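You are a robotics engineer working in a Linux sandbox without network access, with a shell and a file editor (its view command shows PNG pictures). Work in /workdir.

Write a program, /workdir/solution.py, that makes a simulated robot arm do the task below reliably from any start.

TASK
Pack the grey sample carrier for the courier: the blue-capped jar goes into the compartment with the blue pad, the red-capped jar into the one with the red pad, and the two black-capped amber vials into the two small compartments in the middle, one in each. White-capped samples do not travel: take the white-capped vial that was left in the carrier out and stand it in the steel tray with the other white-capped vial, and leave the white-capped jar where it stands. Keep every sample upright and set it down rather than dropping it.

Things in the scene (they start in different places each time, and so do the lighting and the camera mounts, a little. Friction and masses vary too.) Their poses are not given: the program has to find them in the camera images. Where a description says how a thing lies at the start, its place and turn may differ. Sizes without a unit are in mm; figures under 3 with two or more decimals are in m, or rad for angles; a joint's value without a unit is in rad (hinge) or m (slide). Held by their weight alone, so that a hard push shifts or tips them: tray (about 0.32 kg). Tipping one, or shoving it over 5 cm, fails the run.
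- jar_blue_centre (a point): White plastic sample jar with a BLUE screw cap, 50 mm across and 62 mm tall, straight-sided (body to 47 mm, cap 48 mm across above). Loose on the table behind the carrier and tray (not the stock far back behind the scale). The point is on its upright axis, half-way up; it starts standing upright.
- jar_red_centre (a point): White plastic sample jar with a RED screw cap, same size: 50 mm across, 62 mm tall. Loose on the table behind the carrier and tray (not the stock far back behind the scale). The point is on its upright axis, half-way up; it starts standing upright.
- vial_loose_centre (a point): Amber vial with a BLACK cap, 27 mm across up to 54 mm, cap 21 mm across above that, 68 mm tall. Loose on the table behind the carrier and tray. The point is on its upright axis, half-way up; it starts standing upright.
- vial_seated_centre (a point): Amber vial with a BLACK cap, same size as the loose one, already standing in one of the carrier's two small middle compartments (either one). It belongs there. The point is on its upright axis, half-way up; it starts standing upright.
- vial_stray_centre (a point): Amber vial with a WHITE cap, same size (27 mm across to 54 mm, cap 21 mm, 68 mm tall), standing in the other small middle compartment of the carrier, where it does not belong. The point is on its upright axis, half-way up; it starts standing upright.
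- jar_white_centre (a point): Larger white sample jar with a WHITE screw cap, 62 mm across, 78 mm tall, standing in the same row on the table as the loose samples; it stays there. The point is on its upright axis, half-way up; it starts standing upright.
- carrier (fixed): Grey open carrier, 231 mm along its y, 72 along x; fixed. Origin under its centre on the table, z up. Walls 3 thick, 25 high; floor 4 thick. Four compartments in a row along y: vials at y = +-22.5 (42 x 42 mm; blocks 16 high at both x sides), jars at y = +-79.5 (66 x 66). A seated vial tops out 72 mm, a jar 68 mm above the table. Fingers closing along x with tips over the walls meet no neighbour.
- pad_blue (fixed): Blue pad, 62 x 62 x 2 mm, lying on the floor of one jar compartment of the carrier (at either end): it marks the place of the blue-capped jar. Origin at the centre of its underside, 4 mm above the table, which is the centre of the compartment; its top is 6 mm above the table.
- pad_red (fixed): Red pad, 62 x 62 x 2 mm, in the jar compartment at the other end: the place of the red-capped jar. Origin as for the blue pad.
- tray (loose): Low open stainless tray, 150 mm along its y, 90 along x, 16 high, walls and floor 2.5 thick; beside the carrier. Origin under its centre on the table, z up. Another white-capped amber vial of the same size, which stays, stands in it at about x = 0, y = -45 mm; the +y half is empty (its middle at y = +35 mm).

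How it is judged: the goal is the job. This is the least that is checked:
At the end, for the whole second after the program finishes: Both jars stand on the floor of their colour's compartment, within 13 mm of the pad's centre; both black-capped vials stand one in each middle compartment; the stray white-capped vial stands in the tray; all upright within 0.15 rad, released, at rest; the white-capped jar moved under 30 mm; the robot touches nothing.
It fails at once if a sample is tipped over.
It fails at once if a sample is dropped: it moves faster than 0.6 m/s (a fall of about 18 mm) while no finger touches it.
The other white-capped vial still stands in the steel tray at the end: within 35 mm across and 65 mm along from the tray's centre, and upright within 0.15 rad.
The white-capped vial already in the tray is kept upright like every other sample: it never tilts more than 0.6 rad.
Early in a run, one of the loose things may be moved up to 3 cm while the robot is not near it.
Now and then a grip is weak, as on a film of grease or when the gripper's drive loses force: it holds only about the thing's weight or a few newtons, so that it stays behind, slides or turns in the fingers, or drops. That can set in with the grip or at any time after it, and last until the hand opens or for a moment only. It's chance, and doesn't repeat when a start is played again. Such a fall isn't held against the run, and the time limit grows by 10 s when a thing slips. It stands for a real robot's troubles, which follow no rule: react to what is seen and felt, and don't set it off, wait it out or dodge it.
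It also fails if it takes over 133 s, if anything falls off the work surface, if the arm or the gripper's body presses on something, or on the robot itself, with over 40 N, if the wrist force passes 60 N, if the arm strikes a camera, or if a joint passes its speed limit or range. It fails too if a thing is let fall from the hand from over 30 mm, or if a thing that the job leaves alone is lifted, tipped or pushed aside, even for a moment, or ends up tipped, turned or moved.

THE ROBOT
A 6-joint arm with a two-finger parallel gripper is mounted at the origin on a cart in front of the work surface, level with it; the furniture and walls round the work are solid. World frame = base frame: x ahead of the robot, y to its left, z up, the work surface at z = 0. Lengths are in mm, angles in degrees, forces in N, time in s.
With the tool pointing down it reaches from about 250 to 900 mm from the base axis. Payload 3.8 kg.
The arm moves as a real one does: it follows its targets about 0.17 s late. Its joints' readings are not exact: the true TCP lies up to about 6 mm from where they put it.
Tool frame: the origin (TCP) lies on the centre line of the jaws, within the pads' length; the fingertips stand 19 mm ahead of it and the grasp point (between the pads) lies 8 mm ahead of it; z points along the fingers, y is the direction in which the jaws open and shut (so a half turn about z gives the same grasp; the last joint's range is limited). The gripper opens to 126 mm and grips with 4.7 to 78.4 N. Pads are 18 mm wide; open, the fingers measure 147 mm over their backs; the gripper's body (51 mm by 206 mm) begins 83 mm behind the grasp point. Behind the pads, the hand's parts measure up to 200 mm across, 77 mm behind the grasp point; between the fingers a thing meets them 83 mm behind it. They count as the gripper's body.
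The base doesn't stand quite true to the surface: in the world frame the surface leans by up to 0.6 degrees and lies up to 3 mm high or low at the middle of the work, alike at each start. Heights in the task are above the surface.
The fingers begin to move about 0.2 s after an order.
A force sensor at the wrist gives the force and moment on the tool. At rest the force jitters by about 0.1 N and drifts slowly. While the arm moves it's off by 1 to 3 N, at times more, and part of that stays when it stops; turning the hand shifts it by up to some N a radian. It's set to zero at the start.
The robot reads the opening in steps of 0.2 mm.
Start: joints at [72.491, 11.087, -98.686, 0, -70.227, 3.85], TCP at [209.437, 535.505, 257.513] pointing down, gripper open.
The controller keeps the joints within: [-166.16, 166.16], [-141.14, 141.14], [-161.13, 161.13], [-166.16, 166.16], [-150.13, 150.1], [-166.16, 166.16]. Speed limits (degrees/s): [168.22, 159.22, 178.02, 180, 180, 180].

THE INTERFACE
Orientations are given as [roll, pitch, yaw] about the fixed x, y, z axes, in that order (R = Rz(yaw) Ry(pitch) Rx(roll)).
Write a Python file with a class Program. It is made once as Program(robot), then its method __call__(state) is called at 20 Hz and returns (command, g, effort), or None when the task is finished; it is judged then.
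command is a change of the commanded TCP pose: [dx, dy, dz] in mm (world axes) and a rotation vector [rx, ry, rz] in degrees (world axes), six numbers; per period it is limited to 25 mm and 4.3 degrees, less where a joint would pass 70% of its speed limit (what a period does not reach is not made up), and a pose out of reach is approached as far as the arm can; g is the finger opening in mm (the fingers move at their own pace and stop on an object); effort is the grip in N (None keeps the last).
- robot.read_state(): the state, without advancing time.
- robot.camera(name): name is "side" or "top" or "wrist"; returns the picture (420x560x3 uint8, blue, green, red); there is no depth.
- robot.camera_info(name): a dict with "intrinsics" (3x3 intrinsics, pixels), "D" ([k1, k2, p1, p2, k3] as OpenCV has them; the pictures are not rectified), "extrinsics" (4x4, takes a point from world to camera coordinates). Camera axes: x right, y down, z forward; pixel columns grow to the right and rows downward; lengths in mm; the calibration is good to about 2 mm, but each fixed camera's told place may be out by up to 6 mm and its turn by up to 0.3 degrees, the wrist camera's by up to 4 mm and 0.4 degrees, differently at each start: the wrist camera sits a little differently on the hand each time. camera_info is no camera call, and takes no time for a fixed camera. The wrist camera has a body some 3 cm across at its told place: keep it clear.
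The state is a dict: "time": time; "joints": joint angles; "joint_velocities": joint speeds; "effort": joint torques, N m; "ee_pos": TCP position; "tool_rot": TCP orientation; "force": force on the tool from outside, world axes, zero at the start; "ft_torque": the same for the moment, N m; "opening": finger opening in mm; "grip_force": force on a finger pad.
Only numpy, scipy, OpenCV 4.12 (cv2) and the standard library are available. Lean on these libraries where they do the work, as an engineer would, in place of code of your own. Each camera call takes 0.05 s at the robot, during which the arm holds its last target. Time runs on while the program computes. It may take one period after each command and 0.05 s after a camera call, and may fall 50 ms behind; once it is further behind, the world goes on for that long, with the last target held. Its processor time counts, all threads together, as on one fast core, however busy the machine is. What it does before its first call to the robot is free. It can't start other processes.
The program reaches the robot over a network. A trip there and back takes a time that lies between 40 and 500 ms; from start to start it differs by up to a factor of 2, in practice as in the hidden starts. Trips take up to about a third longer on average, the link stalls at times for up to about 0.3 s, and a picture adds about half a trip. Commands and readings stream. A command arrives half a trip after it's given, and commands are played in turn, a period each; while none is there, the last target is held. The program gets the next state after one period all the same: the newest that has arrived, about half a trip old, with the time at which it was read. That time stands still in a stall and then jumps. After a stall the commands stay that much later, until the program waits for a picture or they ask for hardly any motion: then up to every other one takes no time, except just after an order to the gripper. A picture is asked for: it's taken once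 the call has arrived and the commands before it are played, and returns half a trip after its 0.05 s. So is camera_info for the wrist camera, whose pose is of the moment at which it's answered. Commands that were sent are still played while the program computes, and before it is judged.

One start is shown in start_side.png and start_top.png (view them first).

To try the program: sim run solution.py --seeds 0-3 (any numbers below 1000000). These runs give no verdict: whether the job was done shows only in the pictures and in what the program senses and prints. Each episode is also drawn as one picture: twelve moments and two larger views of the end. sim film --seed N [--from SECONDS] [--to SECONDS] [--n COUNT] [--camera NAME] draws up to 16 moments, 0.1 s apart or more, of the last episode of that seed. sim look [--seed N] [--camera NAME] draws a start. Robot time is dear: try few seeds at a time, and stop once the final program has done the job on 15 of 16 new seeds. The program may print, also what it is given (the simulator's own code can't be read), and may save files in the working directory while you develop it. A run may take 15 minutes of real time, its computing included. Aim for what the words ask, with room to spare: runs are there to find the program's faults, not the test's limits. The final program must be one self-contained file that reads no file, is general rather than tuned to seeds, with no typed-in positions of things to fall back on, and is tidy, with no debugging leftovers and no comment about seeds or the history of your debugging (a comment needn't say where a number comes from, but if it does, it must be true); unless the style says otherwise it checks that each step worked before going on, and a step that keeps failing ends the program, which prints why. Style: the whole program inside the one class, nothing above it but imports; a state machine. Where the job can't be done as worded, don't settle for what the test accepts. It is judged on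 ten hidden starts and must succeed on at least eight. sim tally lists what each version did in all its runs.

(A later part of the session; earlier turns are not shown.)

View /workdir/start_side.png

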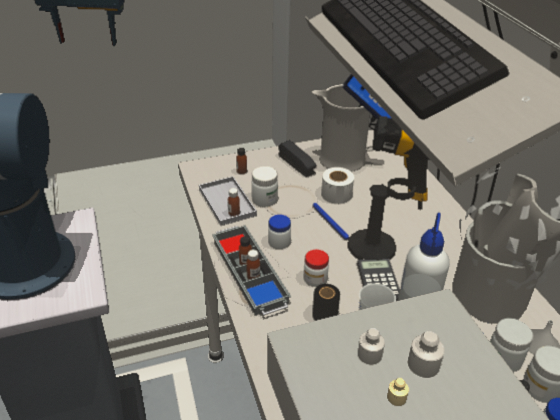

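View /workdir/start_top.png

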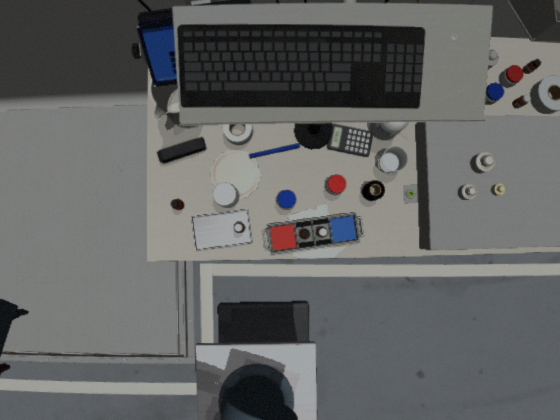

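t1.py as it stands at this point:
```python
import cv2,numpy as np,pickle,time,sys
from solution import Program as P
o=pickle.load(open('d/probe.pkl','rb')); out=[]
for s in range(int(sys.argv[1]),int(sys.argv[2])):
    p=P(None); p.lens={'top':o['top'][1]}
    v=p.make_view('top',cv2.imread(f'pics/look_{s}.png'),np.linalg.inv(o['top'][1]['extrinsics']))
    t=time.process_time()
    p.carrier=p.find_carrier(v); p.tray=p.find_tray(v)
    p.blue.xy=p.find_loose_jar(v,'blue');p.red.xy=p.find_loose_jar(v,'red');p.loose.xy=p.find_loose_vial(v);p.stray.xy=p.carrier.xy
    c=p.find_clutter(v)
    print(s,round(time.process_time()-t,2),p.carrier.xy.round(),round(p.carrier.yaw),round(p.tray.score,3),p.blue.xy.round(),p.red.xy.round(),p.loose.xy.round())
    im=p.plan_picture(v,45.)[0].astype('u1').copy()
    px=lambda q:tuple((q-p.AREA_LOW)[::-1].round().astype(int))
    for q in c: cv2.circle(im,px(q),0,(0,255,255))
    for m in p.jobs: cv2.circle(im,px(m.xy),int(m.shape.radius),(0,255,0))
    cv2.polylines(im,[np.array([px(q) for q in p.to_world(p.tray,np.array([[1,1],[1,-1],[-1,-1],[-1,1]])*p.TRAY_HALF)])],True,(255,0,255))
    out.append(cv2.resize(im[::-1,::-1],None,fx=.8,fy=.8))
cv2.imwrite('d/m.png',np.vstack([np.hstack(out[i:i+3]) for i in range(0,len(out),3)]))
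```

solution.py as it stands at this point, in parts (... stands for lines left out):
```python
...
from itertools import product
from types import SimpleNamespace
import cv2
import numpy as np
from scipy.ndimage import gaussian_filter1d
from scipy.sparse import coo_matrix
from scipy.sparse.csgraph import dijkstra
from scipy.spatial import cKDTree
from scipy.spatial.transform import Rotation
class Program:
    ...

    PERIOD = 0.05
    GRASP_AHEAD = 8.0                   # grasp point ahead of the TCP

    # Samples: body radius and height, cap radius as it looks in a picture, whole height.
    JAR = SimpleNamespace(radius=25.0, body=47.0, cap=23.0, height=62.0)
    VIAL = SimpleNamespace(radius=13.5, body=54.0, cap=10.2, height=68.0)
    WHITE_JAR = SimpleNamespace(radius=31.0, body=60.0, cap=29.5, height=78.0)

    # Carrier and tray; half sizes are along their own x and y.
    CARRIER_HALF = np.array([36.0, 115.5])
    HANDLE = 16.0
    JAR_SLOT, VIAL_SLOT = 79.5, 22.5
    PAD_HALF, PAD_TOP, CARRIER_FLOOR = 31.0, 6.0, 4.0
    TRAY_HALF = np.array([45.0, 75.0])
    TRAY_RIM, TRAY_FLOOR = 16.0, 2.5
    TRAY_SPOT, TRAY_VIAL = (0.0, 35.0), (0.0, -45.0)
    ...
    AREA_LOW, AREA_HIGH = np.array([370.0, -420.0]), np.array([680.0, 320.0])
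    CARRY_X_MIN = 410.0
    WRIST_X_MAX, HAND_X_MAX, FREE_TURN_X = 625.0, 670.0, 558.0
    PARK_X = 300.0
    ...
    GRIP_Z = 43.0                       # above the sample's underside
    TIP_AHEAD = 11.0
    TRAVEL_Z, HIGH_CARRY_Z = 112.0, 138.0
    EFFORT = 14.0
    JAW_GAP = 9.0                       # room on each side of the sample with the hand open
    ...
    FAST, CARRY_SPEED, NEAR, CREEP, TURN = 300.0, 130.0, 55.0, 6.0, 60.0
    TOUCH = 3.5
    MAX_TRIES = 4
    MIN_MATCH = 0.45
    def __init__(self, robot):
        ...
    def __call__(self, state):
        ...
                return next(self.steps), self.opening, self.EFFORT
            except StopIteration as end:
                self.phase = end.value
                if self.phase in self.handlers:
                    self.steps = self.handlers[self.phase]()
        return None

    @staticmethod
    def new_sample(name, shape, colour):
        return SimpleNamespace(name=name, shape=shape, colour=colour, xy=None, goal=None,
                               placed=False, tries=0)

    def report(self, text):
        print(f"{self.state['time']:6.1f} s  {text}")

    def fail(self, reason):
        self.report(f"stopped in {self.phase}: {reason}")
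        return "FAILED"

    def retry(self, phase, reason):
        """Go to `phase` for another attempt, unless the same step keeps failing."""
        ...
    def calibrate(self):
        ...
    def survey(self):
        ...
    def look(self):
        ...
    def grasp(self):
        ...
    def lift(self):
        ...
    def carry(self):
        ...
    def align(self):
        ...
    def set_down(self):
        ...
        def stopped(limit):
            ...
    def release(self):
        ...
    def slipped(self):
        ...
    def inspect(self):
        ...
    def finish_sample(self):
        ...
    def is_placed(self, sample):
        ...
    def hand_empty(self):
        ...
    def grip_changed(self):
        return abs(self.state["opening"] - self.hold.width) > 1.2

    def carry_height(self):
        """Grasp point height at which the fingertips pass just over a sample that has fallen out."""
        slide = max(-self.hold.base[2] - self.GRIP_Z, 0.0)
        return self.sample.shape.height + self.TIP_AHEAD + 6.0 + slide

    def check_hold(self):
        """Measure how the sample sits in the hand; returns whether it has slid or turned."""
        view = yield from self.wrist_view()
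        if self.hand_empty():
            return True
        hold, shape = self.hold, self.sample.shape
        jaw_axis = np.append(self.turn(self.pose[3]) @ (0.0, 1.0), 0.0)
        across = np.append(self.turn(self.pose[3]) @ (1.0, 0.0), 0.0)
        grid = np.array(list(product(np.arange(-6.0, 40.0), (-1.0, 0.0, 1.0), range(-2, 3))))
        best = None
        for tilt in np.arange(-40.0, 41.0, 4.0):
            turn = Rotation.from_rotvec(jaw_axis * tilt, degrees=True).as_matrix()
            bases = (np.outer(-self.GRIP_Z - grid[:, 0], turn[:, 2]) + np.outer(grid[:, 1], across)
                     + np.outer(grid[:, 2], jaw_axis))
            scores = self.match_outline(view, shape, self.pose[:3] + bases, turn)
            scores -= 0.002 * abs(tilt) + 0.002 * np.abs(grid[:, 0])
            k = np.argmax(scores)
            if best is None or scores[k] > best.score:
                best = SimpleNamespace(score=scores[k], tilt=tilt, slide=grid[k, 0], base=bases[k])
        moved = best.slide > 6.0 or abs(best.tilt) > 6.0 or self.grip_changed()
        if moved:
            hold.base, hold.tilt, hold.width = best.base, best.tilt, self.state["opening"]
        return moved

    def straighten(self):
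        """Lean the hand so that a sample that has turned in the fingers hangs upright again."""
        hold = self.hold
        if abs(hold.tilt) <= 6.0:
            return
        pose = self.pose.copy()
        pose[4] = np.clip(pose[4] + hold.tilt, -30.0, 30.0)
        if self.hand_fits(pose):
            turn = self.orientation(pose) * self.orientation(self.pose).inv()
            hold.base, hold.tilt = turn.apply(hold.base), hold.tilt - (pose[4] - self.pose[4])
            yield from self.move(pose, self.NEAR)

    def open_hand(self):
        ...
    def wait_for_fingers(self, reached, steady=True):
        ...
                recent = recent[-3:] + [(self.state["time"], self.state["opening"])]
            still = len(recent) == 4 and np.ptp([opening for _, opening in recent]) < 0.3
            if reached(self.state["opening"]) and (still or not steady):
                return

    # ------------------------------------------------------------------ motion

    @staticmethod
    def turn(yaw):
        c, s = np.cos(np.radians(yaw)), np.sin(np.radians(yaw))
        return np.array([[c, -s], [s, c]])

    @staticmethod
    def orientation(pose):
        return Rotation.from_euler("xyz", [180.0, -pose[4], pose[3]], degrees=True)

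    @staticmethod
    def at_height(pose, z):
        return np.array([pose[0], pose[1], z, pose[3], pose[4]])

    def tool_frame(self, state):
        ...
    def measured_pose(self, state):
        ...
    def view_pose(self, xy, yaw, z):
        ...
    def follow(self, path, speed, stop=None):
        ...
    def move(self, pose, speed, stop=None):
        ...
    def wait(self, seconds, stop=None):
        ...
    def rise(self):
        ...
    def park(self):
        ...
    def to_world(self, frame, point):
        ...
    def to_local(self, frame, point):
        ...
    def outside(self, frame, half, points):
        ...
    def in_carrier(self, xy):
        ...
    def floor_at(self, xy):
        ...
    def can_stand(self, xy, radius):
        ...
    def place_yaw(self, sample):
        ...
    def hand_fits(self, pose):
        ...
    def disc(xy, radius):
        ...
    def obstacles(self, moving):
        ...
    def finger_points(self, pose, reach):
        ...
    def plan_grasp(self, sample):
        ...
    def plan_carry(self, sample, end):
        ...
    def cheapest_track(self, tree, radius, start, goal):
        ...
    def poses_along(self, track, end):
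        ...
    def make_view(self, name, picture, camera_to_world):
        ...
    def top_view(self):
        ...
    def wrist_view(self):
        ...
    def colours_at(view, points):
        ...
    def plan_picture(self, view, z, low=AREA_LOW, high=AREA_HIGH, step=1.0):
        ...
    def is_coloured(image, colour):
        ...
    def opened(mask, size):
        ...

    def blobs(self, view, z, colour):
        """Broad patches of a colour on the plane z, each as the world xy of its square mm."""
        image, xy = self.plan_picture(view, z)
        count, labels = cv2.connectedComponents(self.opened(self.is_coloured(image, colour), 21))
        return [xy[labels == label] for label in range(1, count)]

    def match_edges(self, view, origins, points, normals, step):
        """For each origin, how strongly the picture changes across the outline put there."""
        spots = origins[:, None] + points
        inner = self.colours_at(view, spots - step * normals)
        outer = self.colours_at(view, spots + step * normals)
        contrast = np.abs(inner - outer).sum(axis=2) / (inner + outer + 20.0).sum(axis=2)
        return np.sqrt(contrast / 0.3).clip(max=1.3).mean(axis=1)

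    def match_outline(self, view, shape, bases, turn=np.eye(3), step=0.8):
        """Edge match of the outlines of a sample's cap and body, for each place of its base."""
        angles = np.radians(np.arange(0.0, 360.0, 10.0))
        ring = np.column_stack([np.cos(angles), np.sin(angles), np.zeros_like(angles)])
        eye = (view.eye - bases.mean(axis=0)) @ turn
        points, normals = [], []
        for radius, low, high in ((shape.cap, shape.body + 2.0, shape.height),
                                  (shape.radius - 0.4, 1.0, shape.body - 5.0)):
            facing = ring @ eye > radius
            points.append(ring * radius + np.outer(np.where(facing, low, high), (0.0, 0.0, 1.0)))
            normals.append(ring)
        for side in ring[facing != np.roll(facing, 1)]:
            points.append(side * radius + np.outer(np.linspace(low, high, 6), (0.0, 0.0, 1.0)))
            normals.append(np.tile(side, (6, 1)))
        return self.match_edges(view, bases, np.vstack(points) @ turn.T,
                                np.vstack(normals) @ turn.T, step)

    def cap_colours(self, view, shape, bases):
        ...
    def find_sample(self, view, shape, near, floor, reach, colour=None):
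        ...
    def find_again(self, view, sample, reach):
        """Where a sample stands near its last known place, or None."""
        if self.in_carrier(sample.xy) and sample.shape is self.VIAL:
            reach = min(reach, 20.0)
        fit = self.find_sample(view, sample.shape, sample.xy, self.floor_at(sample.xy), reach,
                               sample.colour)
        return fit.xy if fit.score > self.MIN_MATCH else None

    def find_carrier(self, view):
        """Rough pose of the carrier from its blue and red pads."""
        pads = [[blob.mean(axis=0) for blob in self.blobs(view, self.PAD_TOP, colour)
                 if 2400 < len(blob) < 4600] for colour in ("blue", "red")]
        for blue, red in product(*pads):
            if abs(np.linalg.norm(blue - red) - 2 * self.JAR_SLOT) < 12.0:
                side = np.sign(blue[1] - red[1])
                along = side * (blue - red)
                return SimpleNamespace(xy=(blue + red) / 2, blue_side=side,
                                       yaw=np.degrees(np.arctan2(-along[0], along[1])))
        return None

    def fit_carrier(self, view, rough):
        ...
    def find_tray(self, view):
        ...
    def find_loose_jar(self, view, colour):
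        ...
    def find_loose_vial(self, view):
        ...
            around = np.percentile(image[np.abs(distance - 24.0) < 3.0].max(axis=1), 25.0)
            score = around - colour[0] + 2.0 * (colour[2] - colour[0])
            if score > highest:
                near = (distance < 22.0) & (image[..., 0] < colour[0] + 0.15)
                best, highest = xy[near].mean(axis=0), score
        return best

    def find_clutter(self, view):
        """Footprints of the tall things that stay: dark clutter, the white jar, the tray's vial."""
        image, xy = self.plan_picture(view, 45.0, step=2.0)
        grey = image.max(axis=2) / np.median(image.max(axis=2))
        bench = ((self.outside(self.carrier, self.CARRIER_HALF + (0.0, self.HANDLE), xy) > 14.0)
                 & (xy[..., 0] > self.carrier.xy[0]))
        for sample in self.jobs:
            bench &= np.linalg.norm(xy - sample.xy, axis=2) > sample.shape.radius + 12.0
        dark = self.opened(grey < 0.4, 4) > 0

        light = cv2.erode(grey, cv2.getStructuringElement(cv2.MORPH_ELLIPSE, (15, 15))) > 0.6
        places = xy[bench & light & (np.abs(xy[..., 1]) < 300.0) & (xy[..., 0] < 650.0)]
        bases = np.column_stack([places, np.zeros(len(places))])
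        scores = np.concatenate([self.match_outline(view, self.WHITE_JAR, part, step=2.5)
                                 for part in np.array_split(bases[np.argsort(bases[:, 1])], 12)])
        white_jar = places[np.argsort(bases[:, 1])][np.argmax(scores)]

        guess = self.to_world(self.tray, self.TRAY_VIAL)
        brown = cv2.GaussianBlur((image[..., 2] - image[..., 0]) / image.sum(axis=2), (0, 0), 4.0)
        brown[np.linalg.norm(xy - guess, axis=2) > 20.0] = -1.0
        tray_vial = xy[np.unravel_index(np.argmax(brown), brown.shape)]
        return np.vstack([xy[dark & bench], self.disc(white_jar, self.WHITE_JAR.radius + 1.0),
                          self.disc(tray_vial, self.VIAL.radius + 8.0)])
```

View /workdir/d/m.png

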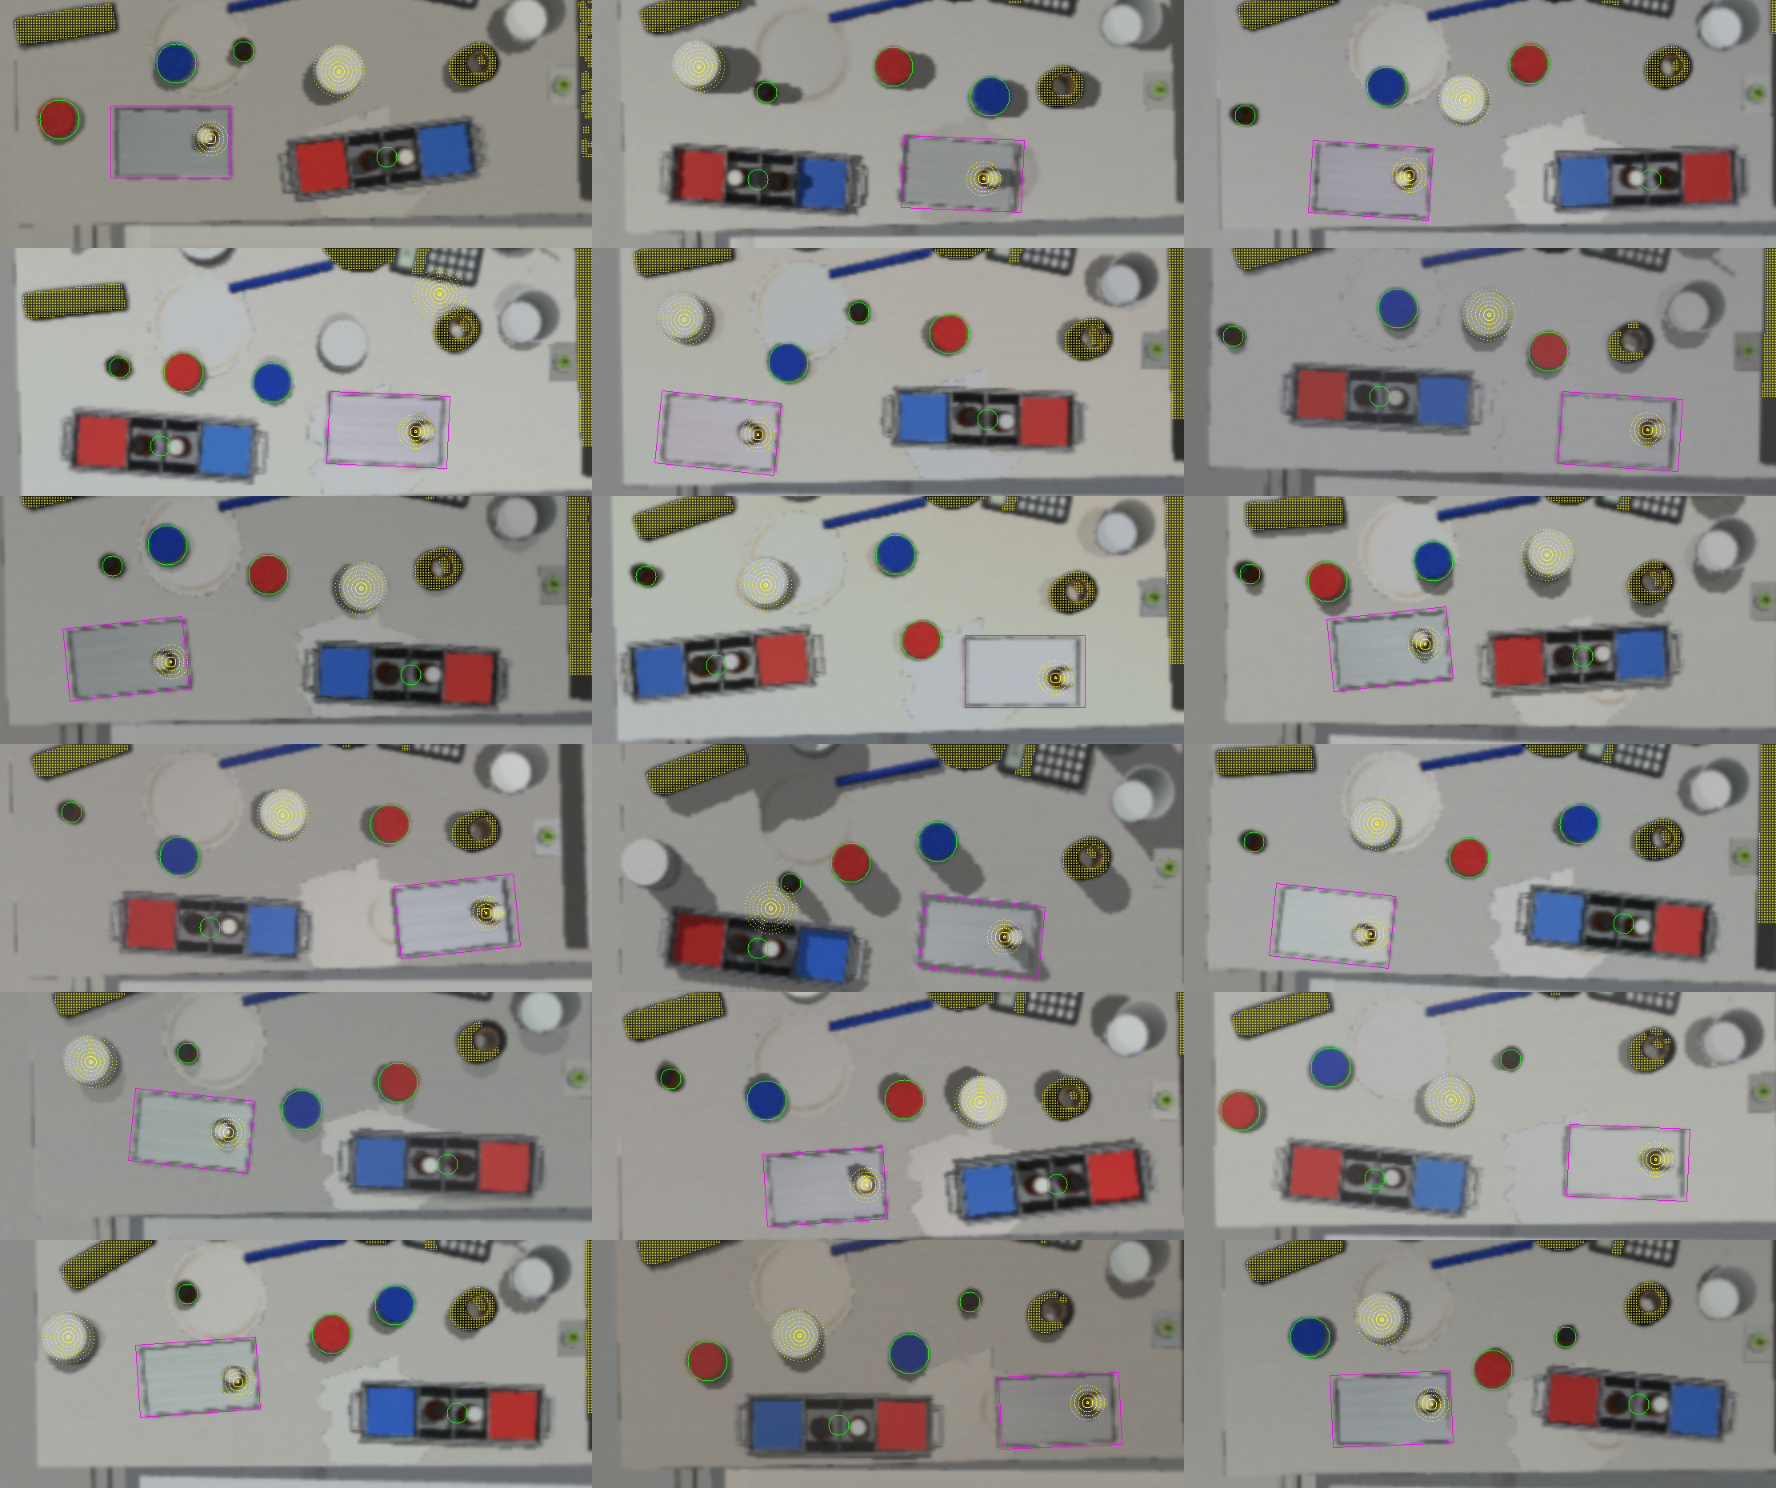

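```bash
cd /workdir; python3 - <<'E'
s=open('solution.py').read()
a=s.index("        light = cv2.erode(grey"); b=s.index("        guess = self.to_world(self.tray, self.TRAY_VIAL)")
s=s[:a]+"""        white_jar = self.find_white_jar(view, xy[bench & (np.abs(xy[..., 1]) < 300.0)])

"""+s[b:]
s=s.replace("self.disc(white_jar, self.WHITE_JAR.radius + 1.0)","self.disc(white_jar, self.WHITE_JAR_RADIUS + 1.0)")
s=s.replace("    WHITE_JAR = SimpleNamespace(radius=31.0, body=60.0, cap=29.5, height=78.0)\n","    WHITE_JAR_RADIUS, WHITE_JAR_HEIGHT = 31.0, 78.0\n")
s=s.replace("    def find_clutter(",'''    def find_white_jar(self, view, places):
        """The place where an even disc of the jar's size is lighter than its surroundings all round."""
        centres = np.column_stack([places, np.full(len(places), self.WHITE_JAR_HEIGHT)])[:, None]
        inner, outer = (self.colours_at(view, centres + self.ring(24) * radius).sum(axis=2) + 10.0
                        for radius in (self.WHITE_JAR_RADIUS - 5.5, self.WHITE_JAR_RADIUS + 1.5))
        scores = np.clip(1.0 - outer / inner, -0.02, 0.08).mean(axis=1)
        scores -= 0.15 * inner.std(axis=1) / inner.mean(axis=1)
        scores[inner.mean(axis=1) < 0.7 * np.median(inner)] = -1.0
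        return places[np.argmax(scores)]

    def find_clutter(''')
s=s.replace('''    @staticmethod
    def disc(xy, radius):
        angles = np.radians(np.arange(0.0, 360.0, 8.0))
        ring = np.column_stack([np.cos(angles), np.sin(angles)])
        return np.vstack([xy + ring * r for r in np.arange(radius, 0.0, -5.0)])
''','''    @staticmethod
    def ring(count):
        angles = np.linspace(0.0, 2 * np.pi, count, endpoint=False)
        return np.column_stack([np.cos(angles), np.sin(angles), np.zeros(count)])

    def disc(self, xy, radius):
        return np.vstack([xy + self.ring(45)[:, :2] * r for r in np.arange(radius, 0.0, -5.0)])
''')
s=s.replace('''        angles = np.radians(np.arange(0.0, 360.0, 10.0))
        ring = np.column_stack([np.cos(angles), np.sin(angles), np.zeros_like(angles)])
''','''        ring = self.ring(36)
''')
s=s.replace('''    def match_edges(self, view, origins, points, normals, step):
        """For each origin, how strongly the picture changes across the outline put there."""
        spots = origins[:, None] + points
        inner = self.colours_at(view, spots - step * normals)
        outer = self.colours_at(view, spots + step * normals)
        contrast = np.abs(inner - outer).sum(axis=2) / (inner + outer + 20.0).sum(axis=2)
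        return np.sqrt(contrast / 0.3).clip(max=1.3).mean(axis=1)

''','')
s=s.replace("turn=np.eye(3), step=0.8):","turn=np.eye(3)):")
s=s.replace('''        return self.match_edges(view, bases, np.vstack(points) @ turn.T,
                                np.vstack(normals) @ turn.T, step)
''','''        points, across = np.vstack(points) @ turn.T, 0.8 * np.vstack(normals) @ turn.T
        inner = self.colours_at(view, bases[:, None] + (points - across))
        outer = self.colours_at(view, bases[:, None] + (points + across))
        channels = np.ones(3, np.float32)
        contrast = (cv2.absdiff(inner, outer) @ channels) / ((inner + outer) @ channels + 60.0)
        return np.sqrt(contrast / 0.3).clip(max=1.3).mean(axis=1)
''')
s=s.replace('''        moved = best.slide > 6.0 or abs(best.tilt) > 6.0 or self.grip_changed()
''','''        self.dbg(best)
        moved = best.slide > 6.0 or abs(best.tilt) > 6.0 or self.grip_changed()
''') if 0 else s
open('solution.py','w').write(s)
E
cat > wrap.txt <<'E'


import pickle, zlib, sys as _sys, time as _time
Base = Program
class Program(Base):
    def __init__(s, robot):
        super().__init__(robot); s.L=[]; s.V=[]; s.F=[]; s.last=None; s.tag=None; s.line=[]
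    def __call__(s, st):
        try: r=super().__call__(st)
        except Exception:
            s.dump(); raise
        s.L.append((s.phase,st,s.pose.copy(),s.table_z))
        if s.phase!=s.last:
            s.last=s.phase; s.line.append(f"{s.phase[:4]}@{st['time']:.1f}")
            if s.phase=='LIFT': print('   grasp',s.pose.round(1),'w',round(st['opening'],1),'gf',round(st['grip_force'],1))
            if s.phase=='RELEASE':
                print('   down dz',round(s.pose[2]+s.hold.base[2]-s.floor_at(s.hold.spot),1))
            if s.phase=='LOOK' and s.tray is not None: print('   map',[m.xy.round().tolist() for m in s.jobs if not m.placed],s.tray.xy,s.tray.yaw,s.wj.round())
            if s.phase in('SURVEY','SLIPPED','LOOK'): s.dump()
        if r is None: print(' '.join(s.line)); s.dump()
        return r
    def dump(s):
        if s.phase in ('DONE','FAILED') or _sys.exc_info()[0] or s.phase=='SLIPPED':
            pickle.dump((s.L,s.V,s.F),open(f'/workdir/d/run_{s.tag}.pkl','wb'))
    def make_view(s,name,pic,T):
        v=super().make_view(name,pic,T)
        if s.tag is None: s.tag='%04x'%(zlib.crc32(pic.tobytes())&0xffff); print('tag',s.tag)
        s.V.append(dict(name=name,phase=s.phase,t=s.state['time'],image=v.image.astype('u1'),eye=v.eye.copy(),matrix=v.matrix,pose=s.pose.copy(),sample=s.sample and s.sample.name,vel=np.abs(s.state['joint_velocities']).max()))
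        return v
    def find_white_jar(s,*a):
        s.wj=super().find_white_jar(*a); return s.wj
    def fit_carrier(s,*a):
        r=super().fit_carrier(*a); print('   fit',r and (r.xy.round(1),round(r.yaw,1),round(r.rise,1)),a[1].xy.round(1)); return r
    def find_sample(s,view,shape,near,floor,reach,colour=None):
        r=super().find_sample(view,shape,near,floor,reach,colour)
        s.F.append((len(s.V)-1,shape,np.r_[r.xy,floor],np.eye(3),r.score))
        print('   find',s.phase[:4],r.colour,(r.xy-near).round(1),round(float(r.score),2)); return r
    def fit_hold(s,view):
        r=super().fit_hold(view)
        s.F.append((len(s.V)-1,s.sample.shape,s.pose[:3]+r.base,r.turn,r.score))
        print('   hold',s.phase[:4],'slide',r.slide,'tilt',r.tilt,r.base.round(1),round(float(r.score),2)); return r
    def plan_carry(s,*a):
        p=super().plan_carry(*a)
        if p[:,2].max()>120: print('   HIGH carry')
        return p
E
python3 - <<'E'
s=open('/workdir/solution.py').read()
a=s.index("    def check_hold("); b=s.index("    def straighten(")
s=s[:a]+'''    def check_hold(self):
        """Measure how the sample sits in the hand; returns whether it has slid or turned."""
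        view = yield from self.wrist_view()
        if self.hand_empty():
            return True
        fit, hold = self.fit_hold(view), self.hold
        moved = fit.slide > 6.0 or abs(fit.tilt) > 6.0 or self.grip_changed()
        if moved:
            hold.base, hold.tilt, hold.width = fit.base, fit.tilt, self.state["opening"]
        return moved

'''+s[b:]
s=s.replace("    def find_carrier(",'''    def fit_hold(self, view):
        """How far the held sample has slid along its axis and tilted about the jaw axis."""
        across, jaw_axis = np.column_stack([self.turn(self.pose[3]).T, np.zeros(2)])
        grid = np.array(list(product(np.arange(-6.0, 40.0), (-1.0, 0.0, 1.0), (-1.0, 0.0, 1.0))))
        fits = []
        for tilt in np.arange(-40.0, 41.0, 4.0):
            turn = Rotation.from_rotvec(jaw_axis * tilt, degrees=True).as_matrix()
            bases = grid @ np.array([-turn[:, 2], across, jaw_axis]) - self.GRIP_Z * turn[:, 2]
            scores = self.match_outline(view, self.sample.shape, self.pose[:3] + bases, turn)
            scores -= 0.002 * (abs(tilt) + np.abs(grid[:, 0]))
            k = np.argmax(scores)
            fits.append(SimpleNamespace(score=scores[k], tilt=tilt, turn=turn, slide=grid[k, 0],
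                                        base=bases[k]))
        return max(fits, key=lambda fit: fit.score)

    def find_carrier(''')
open('/workdir/solution.py','w').write(s)
E
cat > show.py <<'E'
import cv2,numpy as np,pickle,sys
from solution import Program as P
L,V,F=pickle.load(open(f'd/run_{sys.argv[1]}.pkl','rb')); out=[]
a,b=(map(float,sys.argv[2:4]) if len(sys.argv)>2 else (0,999))
for k,v in enumerate(V):
    if v['name']!='wrist' or not a<=v['t']<=b: continue
    im=v['image'].copy()
    for j,sh,base,turn,sc in F:
        if j!=k: continue
        for r,z in((sh.cap,sh.height),(sh.radius,0)):
            p=base+(P.ring(16)*r+(0,0,z))@turn.T
            for u in cv2.perspectiveTransform(p[None],v['matrix'])[0]: cv2.circle(im,tuple(u.round().astype(int)),1,(0,255,0),-1)
    im=im[:340,110:450].copy(); cv2.putText(im,f"{v['phase']} {v['t']:.1f} v{v['vel']:.1f}",(3,14),0,.5,(0,255,255),1); out.append(im)
while len(out)%5: out.append(out[0]*0)
cv2.imwrite('d/m.png',np.vstack([np.hstack(out[i:i+5]) for i in range(0,len(out),5)]))
E
cat > go.sh <<'E'
cat solution.py wrap.txt > dev.py; sim run dev.py --seeds $1
E
python3 t1.py 1 19 >/dev/null; cp d/m.png d/s.png; sh go.sh 0
```

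View /workdir/d/s.png

```text
seed 0: ran (56.29 s, 0.12 s of it while the program computed)
  peaks (forces smoothed over 0.04 s; joint_speed as a share of its limit): {'wrist_N': 7.1, 'joint_speed': 0.36}
  printed:
    tag 020d
       fit (array([449.1, 127.8]), np.float64(-6.4), np.float64(0.5)) [451.  125.2]
       fit (array([452.1, 124.3]), np.float64(-6.5), np.float64(0.3)) [451.  125.2]
       find CALI white [-1.  -2.8] 0.8
       find CALI black [-2.  2.] 0.87
       map [[512.0, -86.0], [601.0, 164.0], [449.0, 102.0], [532.0, 81.0]] [ 496. -240.] 2.0 [570. -10.]
       find LOOK blue [ 1.7 -2.8] 0.86
       grasp [514.  -89.4  43.4  83.6  -0. ] w 49.6 gf 14.0
       hold LIFT slide -3.0 tilt 12.0 [  0.1  -8.4 -39.1] 0.72
       hold SLIP slide -4.0 tilt 12.0 [  0.1  -8.2 -38.1] 0.73
      15.1 s  the blue-capped jar is slipping in the fingers
       down dz 6.9
       find RELE blue [0.5 2. ] 0.68
       map [[515.0, -87.0], [601.0, 164.0], [449.0, 102.0], [532.0, 81.0]] [ 496. -240.] 2.0 [570. -10.]
       find LOOK blue [-1.5  0.5] 0.88
       grasp [512.5 -86.3  41.5  83.6  -0. ] w 49.8 gf 14.0
       hold LIFT slide 1.0 tilt 12.0 [ -0.2 -10.2 -43. ] 0.71
       hold SLIP slide 1.0 tilt 12.0 [ -0.2 -10.2 -43. ] 0.71
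      26.7 s  the blue-capped jar is slipping in the fingers
       down dz 5.9
       find RELE blue [0.2 2. ] 0.69
       map [[513.0, -85.0], [601.0, 164.0], [449.0, 102.0], [532.0, 81.0]] [ 496. -240.] 2.0 [570. -10.]
       find LOOK blue [ 0.2 -1. ] 0.84
       grasp [511.  -86.2  39.7  83.5  -0. ] w 49.8 gf 14.0
       hold LIFT slide -6.0 tilt 12.0 [  0.1  -7.8 -36.2] 0.72
       hold SLIP slide -6.0 tilt 12.0 [  0.1  -7.8 -36.2] 0.72
      38.7 s  the blue-capped jar is slipping in the fingers
       down dz 5.8
       find RELE blue [0.5 2.2] 0.68
       map [[513.0, -84.0], [601.0, 164.0], [449.0, 102.0], [532.0, 81.0]] [ 496. -240.] 2.0 [570. -10.]
       find LOOK blue [-1.2  1.8] 0.84
       grasp [509.7 -81.6  41.6  83.6  -0. ] w 49.8 gf 14.0
       hold LIFT slide -5.0 tilt 8.0 [  0.3  -6.4 -37.6] 0.69
       hold SLIP slide -5.0 tilt 8.0 [  0.3  -6.4 -37.6] 0.69
      50.3 s  the blue-capped jar is slipping in the fingers
       down dz 5.8
       find RELE blue [1.7 1.2] 0.69
      54.9 s  stopped in LOOK: the blue-capped jar is not in its place after 4 tries
    CALI@0.0 SURV@5.9 LOOK@7.2 GRAS@9.4 LIFT@12.9 SLIP@14.2 SET_@15.6 RELE@17.5 LOOK@19.7 GRAS@21.0 LIFT@24.5 SLIP@25.8 SET_@27.2 RELE@29.3 LOOK@31.6 GRAS@32.9 LIFT@36.4 SLIP@37.8 SET_@39.1 RELE@41.0 LOOK@43.1 GRAS@44.4 LIFT@48.0 SLIP@49.3 SET_@50.7 RELE@52.6 FAIL@54.7
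seed 0 drawn, picture: /workdir/pics/film_3_0.png
1 run
```

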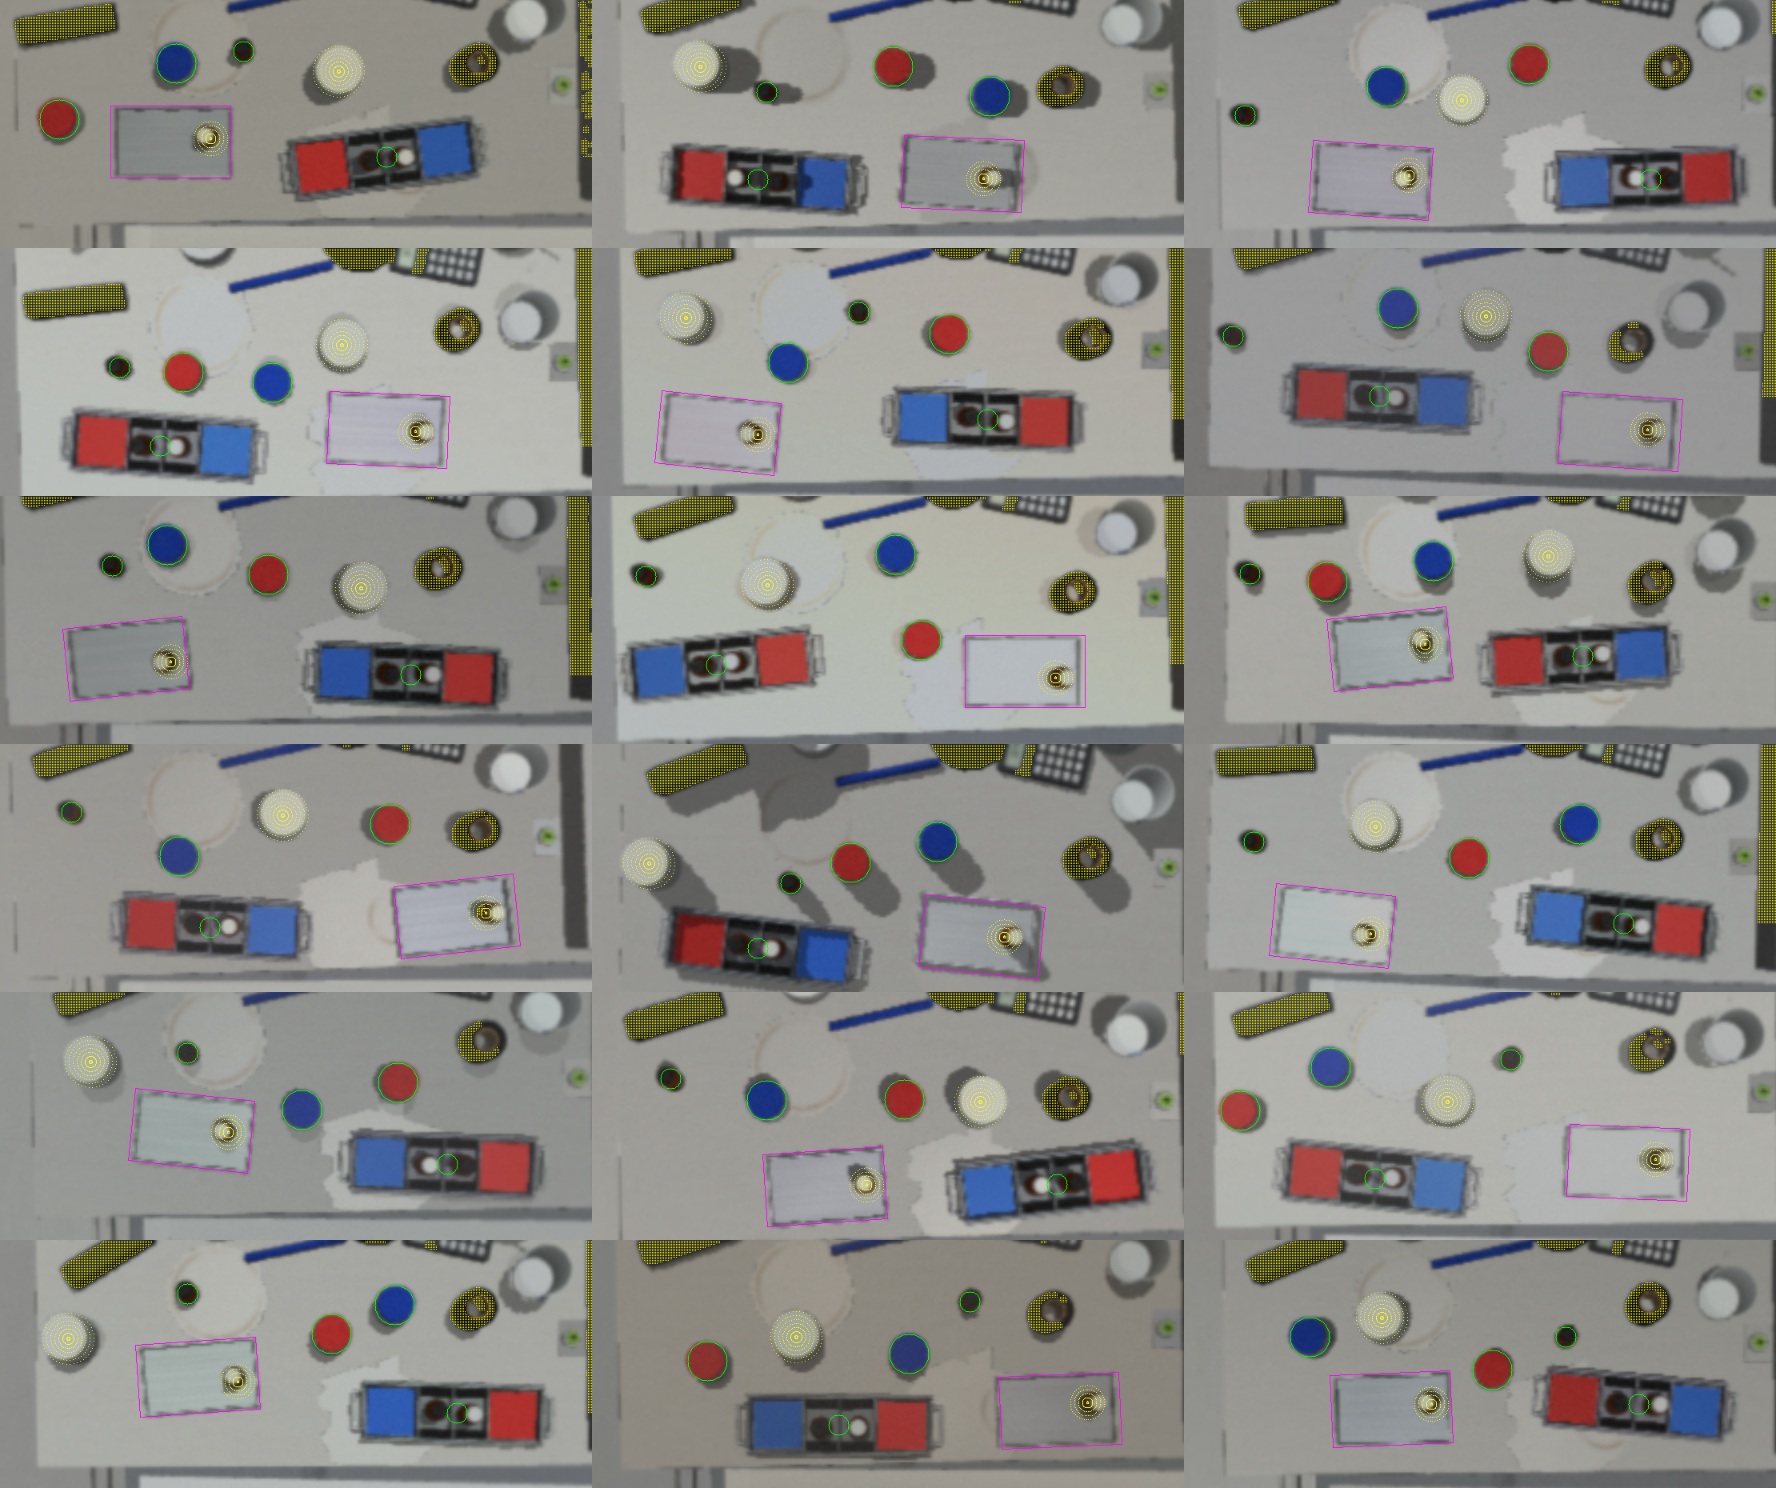

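```bash
cd /workdir; python3 show.py 020d 0 30; python3 -c "
import pickle,cv2,numpy as np
L,V,F=pickle.load(open('d/run_020d.pkl','rb'))
v=[v for v in V if v['phase'] in('LIFT','RELEASE')][:3]
cv2.imwrite('d/s.png',np.hstack([cv2.resize(x['image'][180:340,210:350],None,fx=4,fy=4,interpolation=cv2.INTER_CUBIC) for x in v]))
for ph,st,p,tz in L:
  if 15.5<st['time']<18.2: print(ph,round(st['time'],2),p[2].round(1),round(st['ee_pos'][2]-8-tz,1),st['force'].round(1),round(st['opening'],1),round(st['grip_force'],1))
"
```

View /workdir/d/m.png

View /workdir/d/s.png

```text
SLIPPED 15.53 78.7 79.6 [-1.2  0.3 -2. ] 49.6 14.0
SET_DOWN 15.56 78.7 80.3 [-0.9 -0.2 -1.6] 49.6 14.0
SET_DOWN 15.62 78.7 82.4 [ 0.3  0.7 -0.8] 49.6 14.0
SET_DOWN 15.67 78.3 83.5 [ 0.1  0.1 -1.2] 49.6 14.0
SET_DOWN 15.71 77.9 84.0 [-0.1  0.1  0.1] 49.6 14.0
SET_DOWN 15.77 77.4 84.2 [-0.6 -0.4 -0.9] 49.6 14.0
SET_DOWN 15.82 77.0 84.0 [-1.  -0.4 -0.9] 49.6 14.0
SET_DOWN 15.88 76.6 83.7 [-1.  -0.2 -0.6] 49.6 14.0
SET_DOWN 15.93 76.2 83.0 [-0.7  0.4 -1.3] 49.6 14.0
SET_DOWN 15.97 75.8 82.1 [-0.9  0.6 -1.1] 49.6 14.0
SET_DOWN 16.02 75.4 81.1 [-1.1  0.2 -0.7] 49.6 14.0
SET_DOWN 16.07 74.9 79.9 [-0.7  0.2 -0.5] 49.6 14.0
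SET_DOWN 16.12 74.5 78.9 [-0.7  0.3 -1.1] 49.6 14.0
SET_DOWN 16.17 74.1 78.2 [-0.9  0.  -0.9] 49.6 14.0
SET_DOWN 16.22 73.7 77.5 [-0.9  0.  -0.7] 49.6 14.0
SET_DOWN 16.27 73.2 76.8 [-0.8  0.  -0.6] 49.6 14.0
SET_DOWN 16.32 72.1 76.3 [-1.1  0.1 -0.5] 49.6 14.0
SET_DOWN 16.38 70.5 75.9 [-1.4 -0.2 -0.8] 49.6 14.0
SET_DOWN 16.4 68.3 75.7 [-1.5 -0.2 -0.6] 49.6 14.0
SET_DOWN 16.4 65.6 75.7 [-1.5 -0.2 -0.6] 49.6 14.0
SET_DOWN 16.52 62.9 74.6 [-0.8  0.4 -0.6] 49.6 14.0
SET_DOWN 16.57 60.2 74.2 [-0.6  0.4 -0.7] 49.6 14.0
SET_DOWN 16.62 57.5 73.6 [-1.   0.3 -1. ] 49.6 14.0
SET_DOWN 16.67 54.8 73.0 [-1.1  0.5 -0.5] 49.6 14.0
SET_DOWN 16.71 52.1 72.3 [-1.   0.7 -0.5] 49.6 14.0
SET_DOWN 16.77 49.4 70.7 [-1.3  0.1 -0.7] 49.6 14.0
SET_DOWN 16.82 47.2 68.9 [-0.5  0.3 -0.5] 49.6 14.0
SET_DOWN 16.88 45.6 66.1 [-0.2 -0.  -0.2] 49.6 14.0
SET_DOWN 16.93 44.5 63.1 [-0.2 -0.2 -1. ] 49.6 14.0
SET_DOWN 16.97 44.0 60.5 [-1.3 -0.4 -0.8] 49.6 14.0
SET_DOWN 17.02 43.7 56.9 [-1.2  0.2  0. ] 49.6 14.0
SET_DOWN 17.07 43.4 53.9 [-0.6  0.2 -0.3] 49.6 14.0
SET_DOWN 17.11 43.1 52.1 [-0.9  0.4  0.1] 49.6 14.0
SET_DOWN 17.18 42.8 48.8 [-1.   0.3 -0.8] 49.6 14.0
SET_DOWN 17.23 42.5 46.9 [-0.8 -0.2 -0.8] 49.6 14.0
SET_DOWN 17.27 42.9 45.8 [-0.3  1.   6.7] 49.6 14.0
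SET_DOWN 17.32 43.8 45.1 [-1.   0.8  5.9] 49.6 14.0
SET_DOWN 17.37 44.7 44.7 [-1.1  0.7  5.4] 49.6 14.0
SET_DOWN 17.43 45.5 44.3 [-1.1  0.6  5.3] 49.6 14.0
SET_DOWN 17.48 45.9 44.0 [-1.   0.9  5.3] 49.6 14.0
RELEASE 17.51 45.9 43.8 [-0.9  0.2  5. ] 49.6 14.0
RELEASE 17.57 45.9 43.6 [-1.   0.7  4.7] 49.6 14.0
RELEASE 17.61 45.9 43.6 [-1.1  0.5  4.6] 49.6 14.0
RELEASE 17.68 45.9 43.6 [-0.9  0.1  4.6] 49.6 14.0
RELEASE 17.73 45.9 43.5 [-0.8  0.3  4.4] 49.6 14.0
RELEASE 17.77 45.9 43.4 [-0.4  0.4  4.3] 49.6 14.0
RELEASE 17.82 45.9 43.3 [-0.4  0.3  4.4] 49.6 14.0
RELEASE 17.88 45.9 43.3 [-0.6  0.4  4.4] 49.6 14.0
RELEASE 17.92 45.9 43.2 [-1.4  0.3  0.2] 51.2 0.0
RELEASE 17.98 45.9 43.2 [-1.3  0.3  0.8] 59.8 0.0
RELEASE 18.02 46.4 43.1 [-1.   0.   0.5] 63.5 0.0
RELEASE 18.06 47.4 43.1 [-1.1  0.1  0.4] 65.0 0.0
RELEASE 18.12 48.9 43.3 [-0.9  0.4  0.4] 65.8 0.0
RELEASE 18.17 50.8 43.7 [-0.8  0.4  0.4] 65.9 0.0
```

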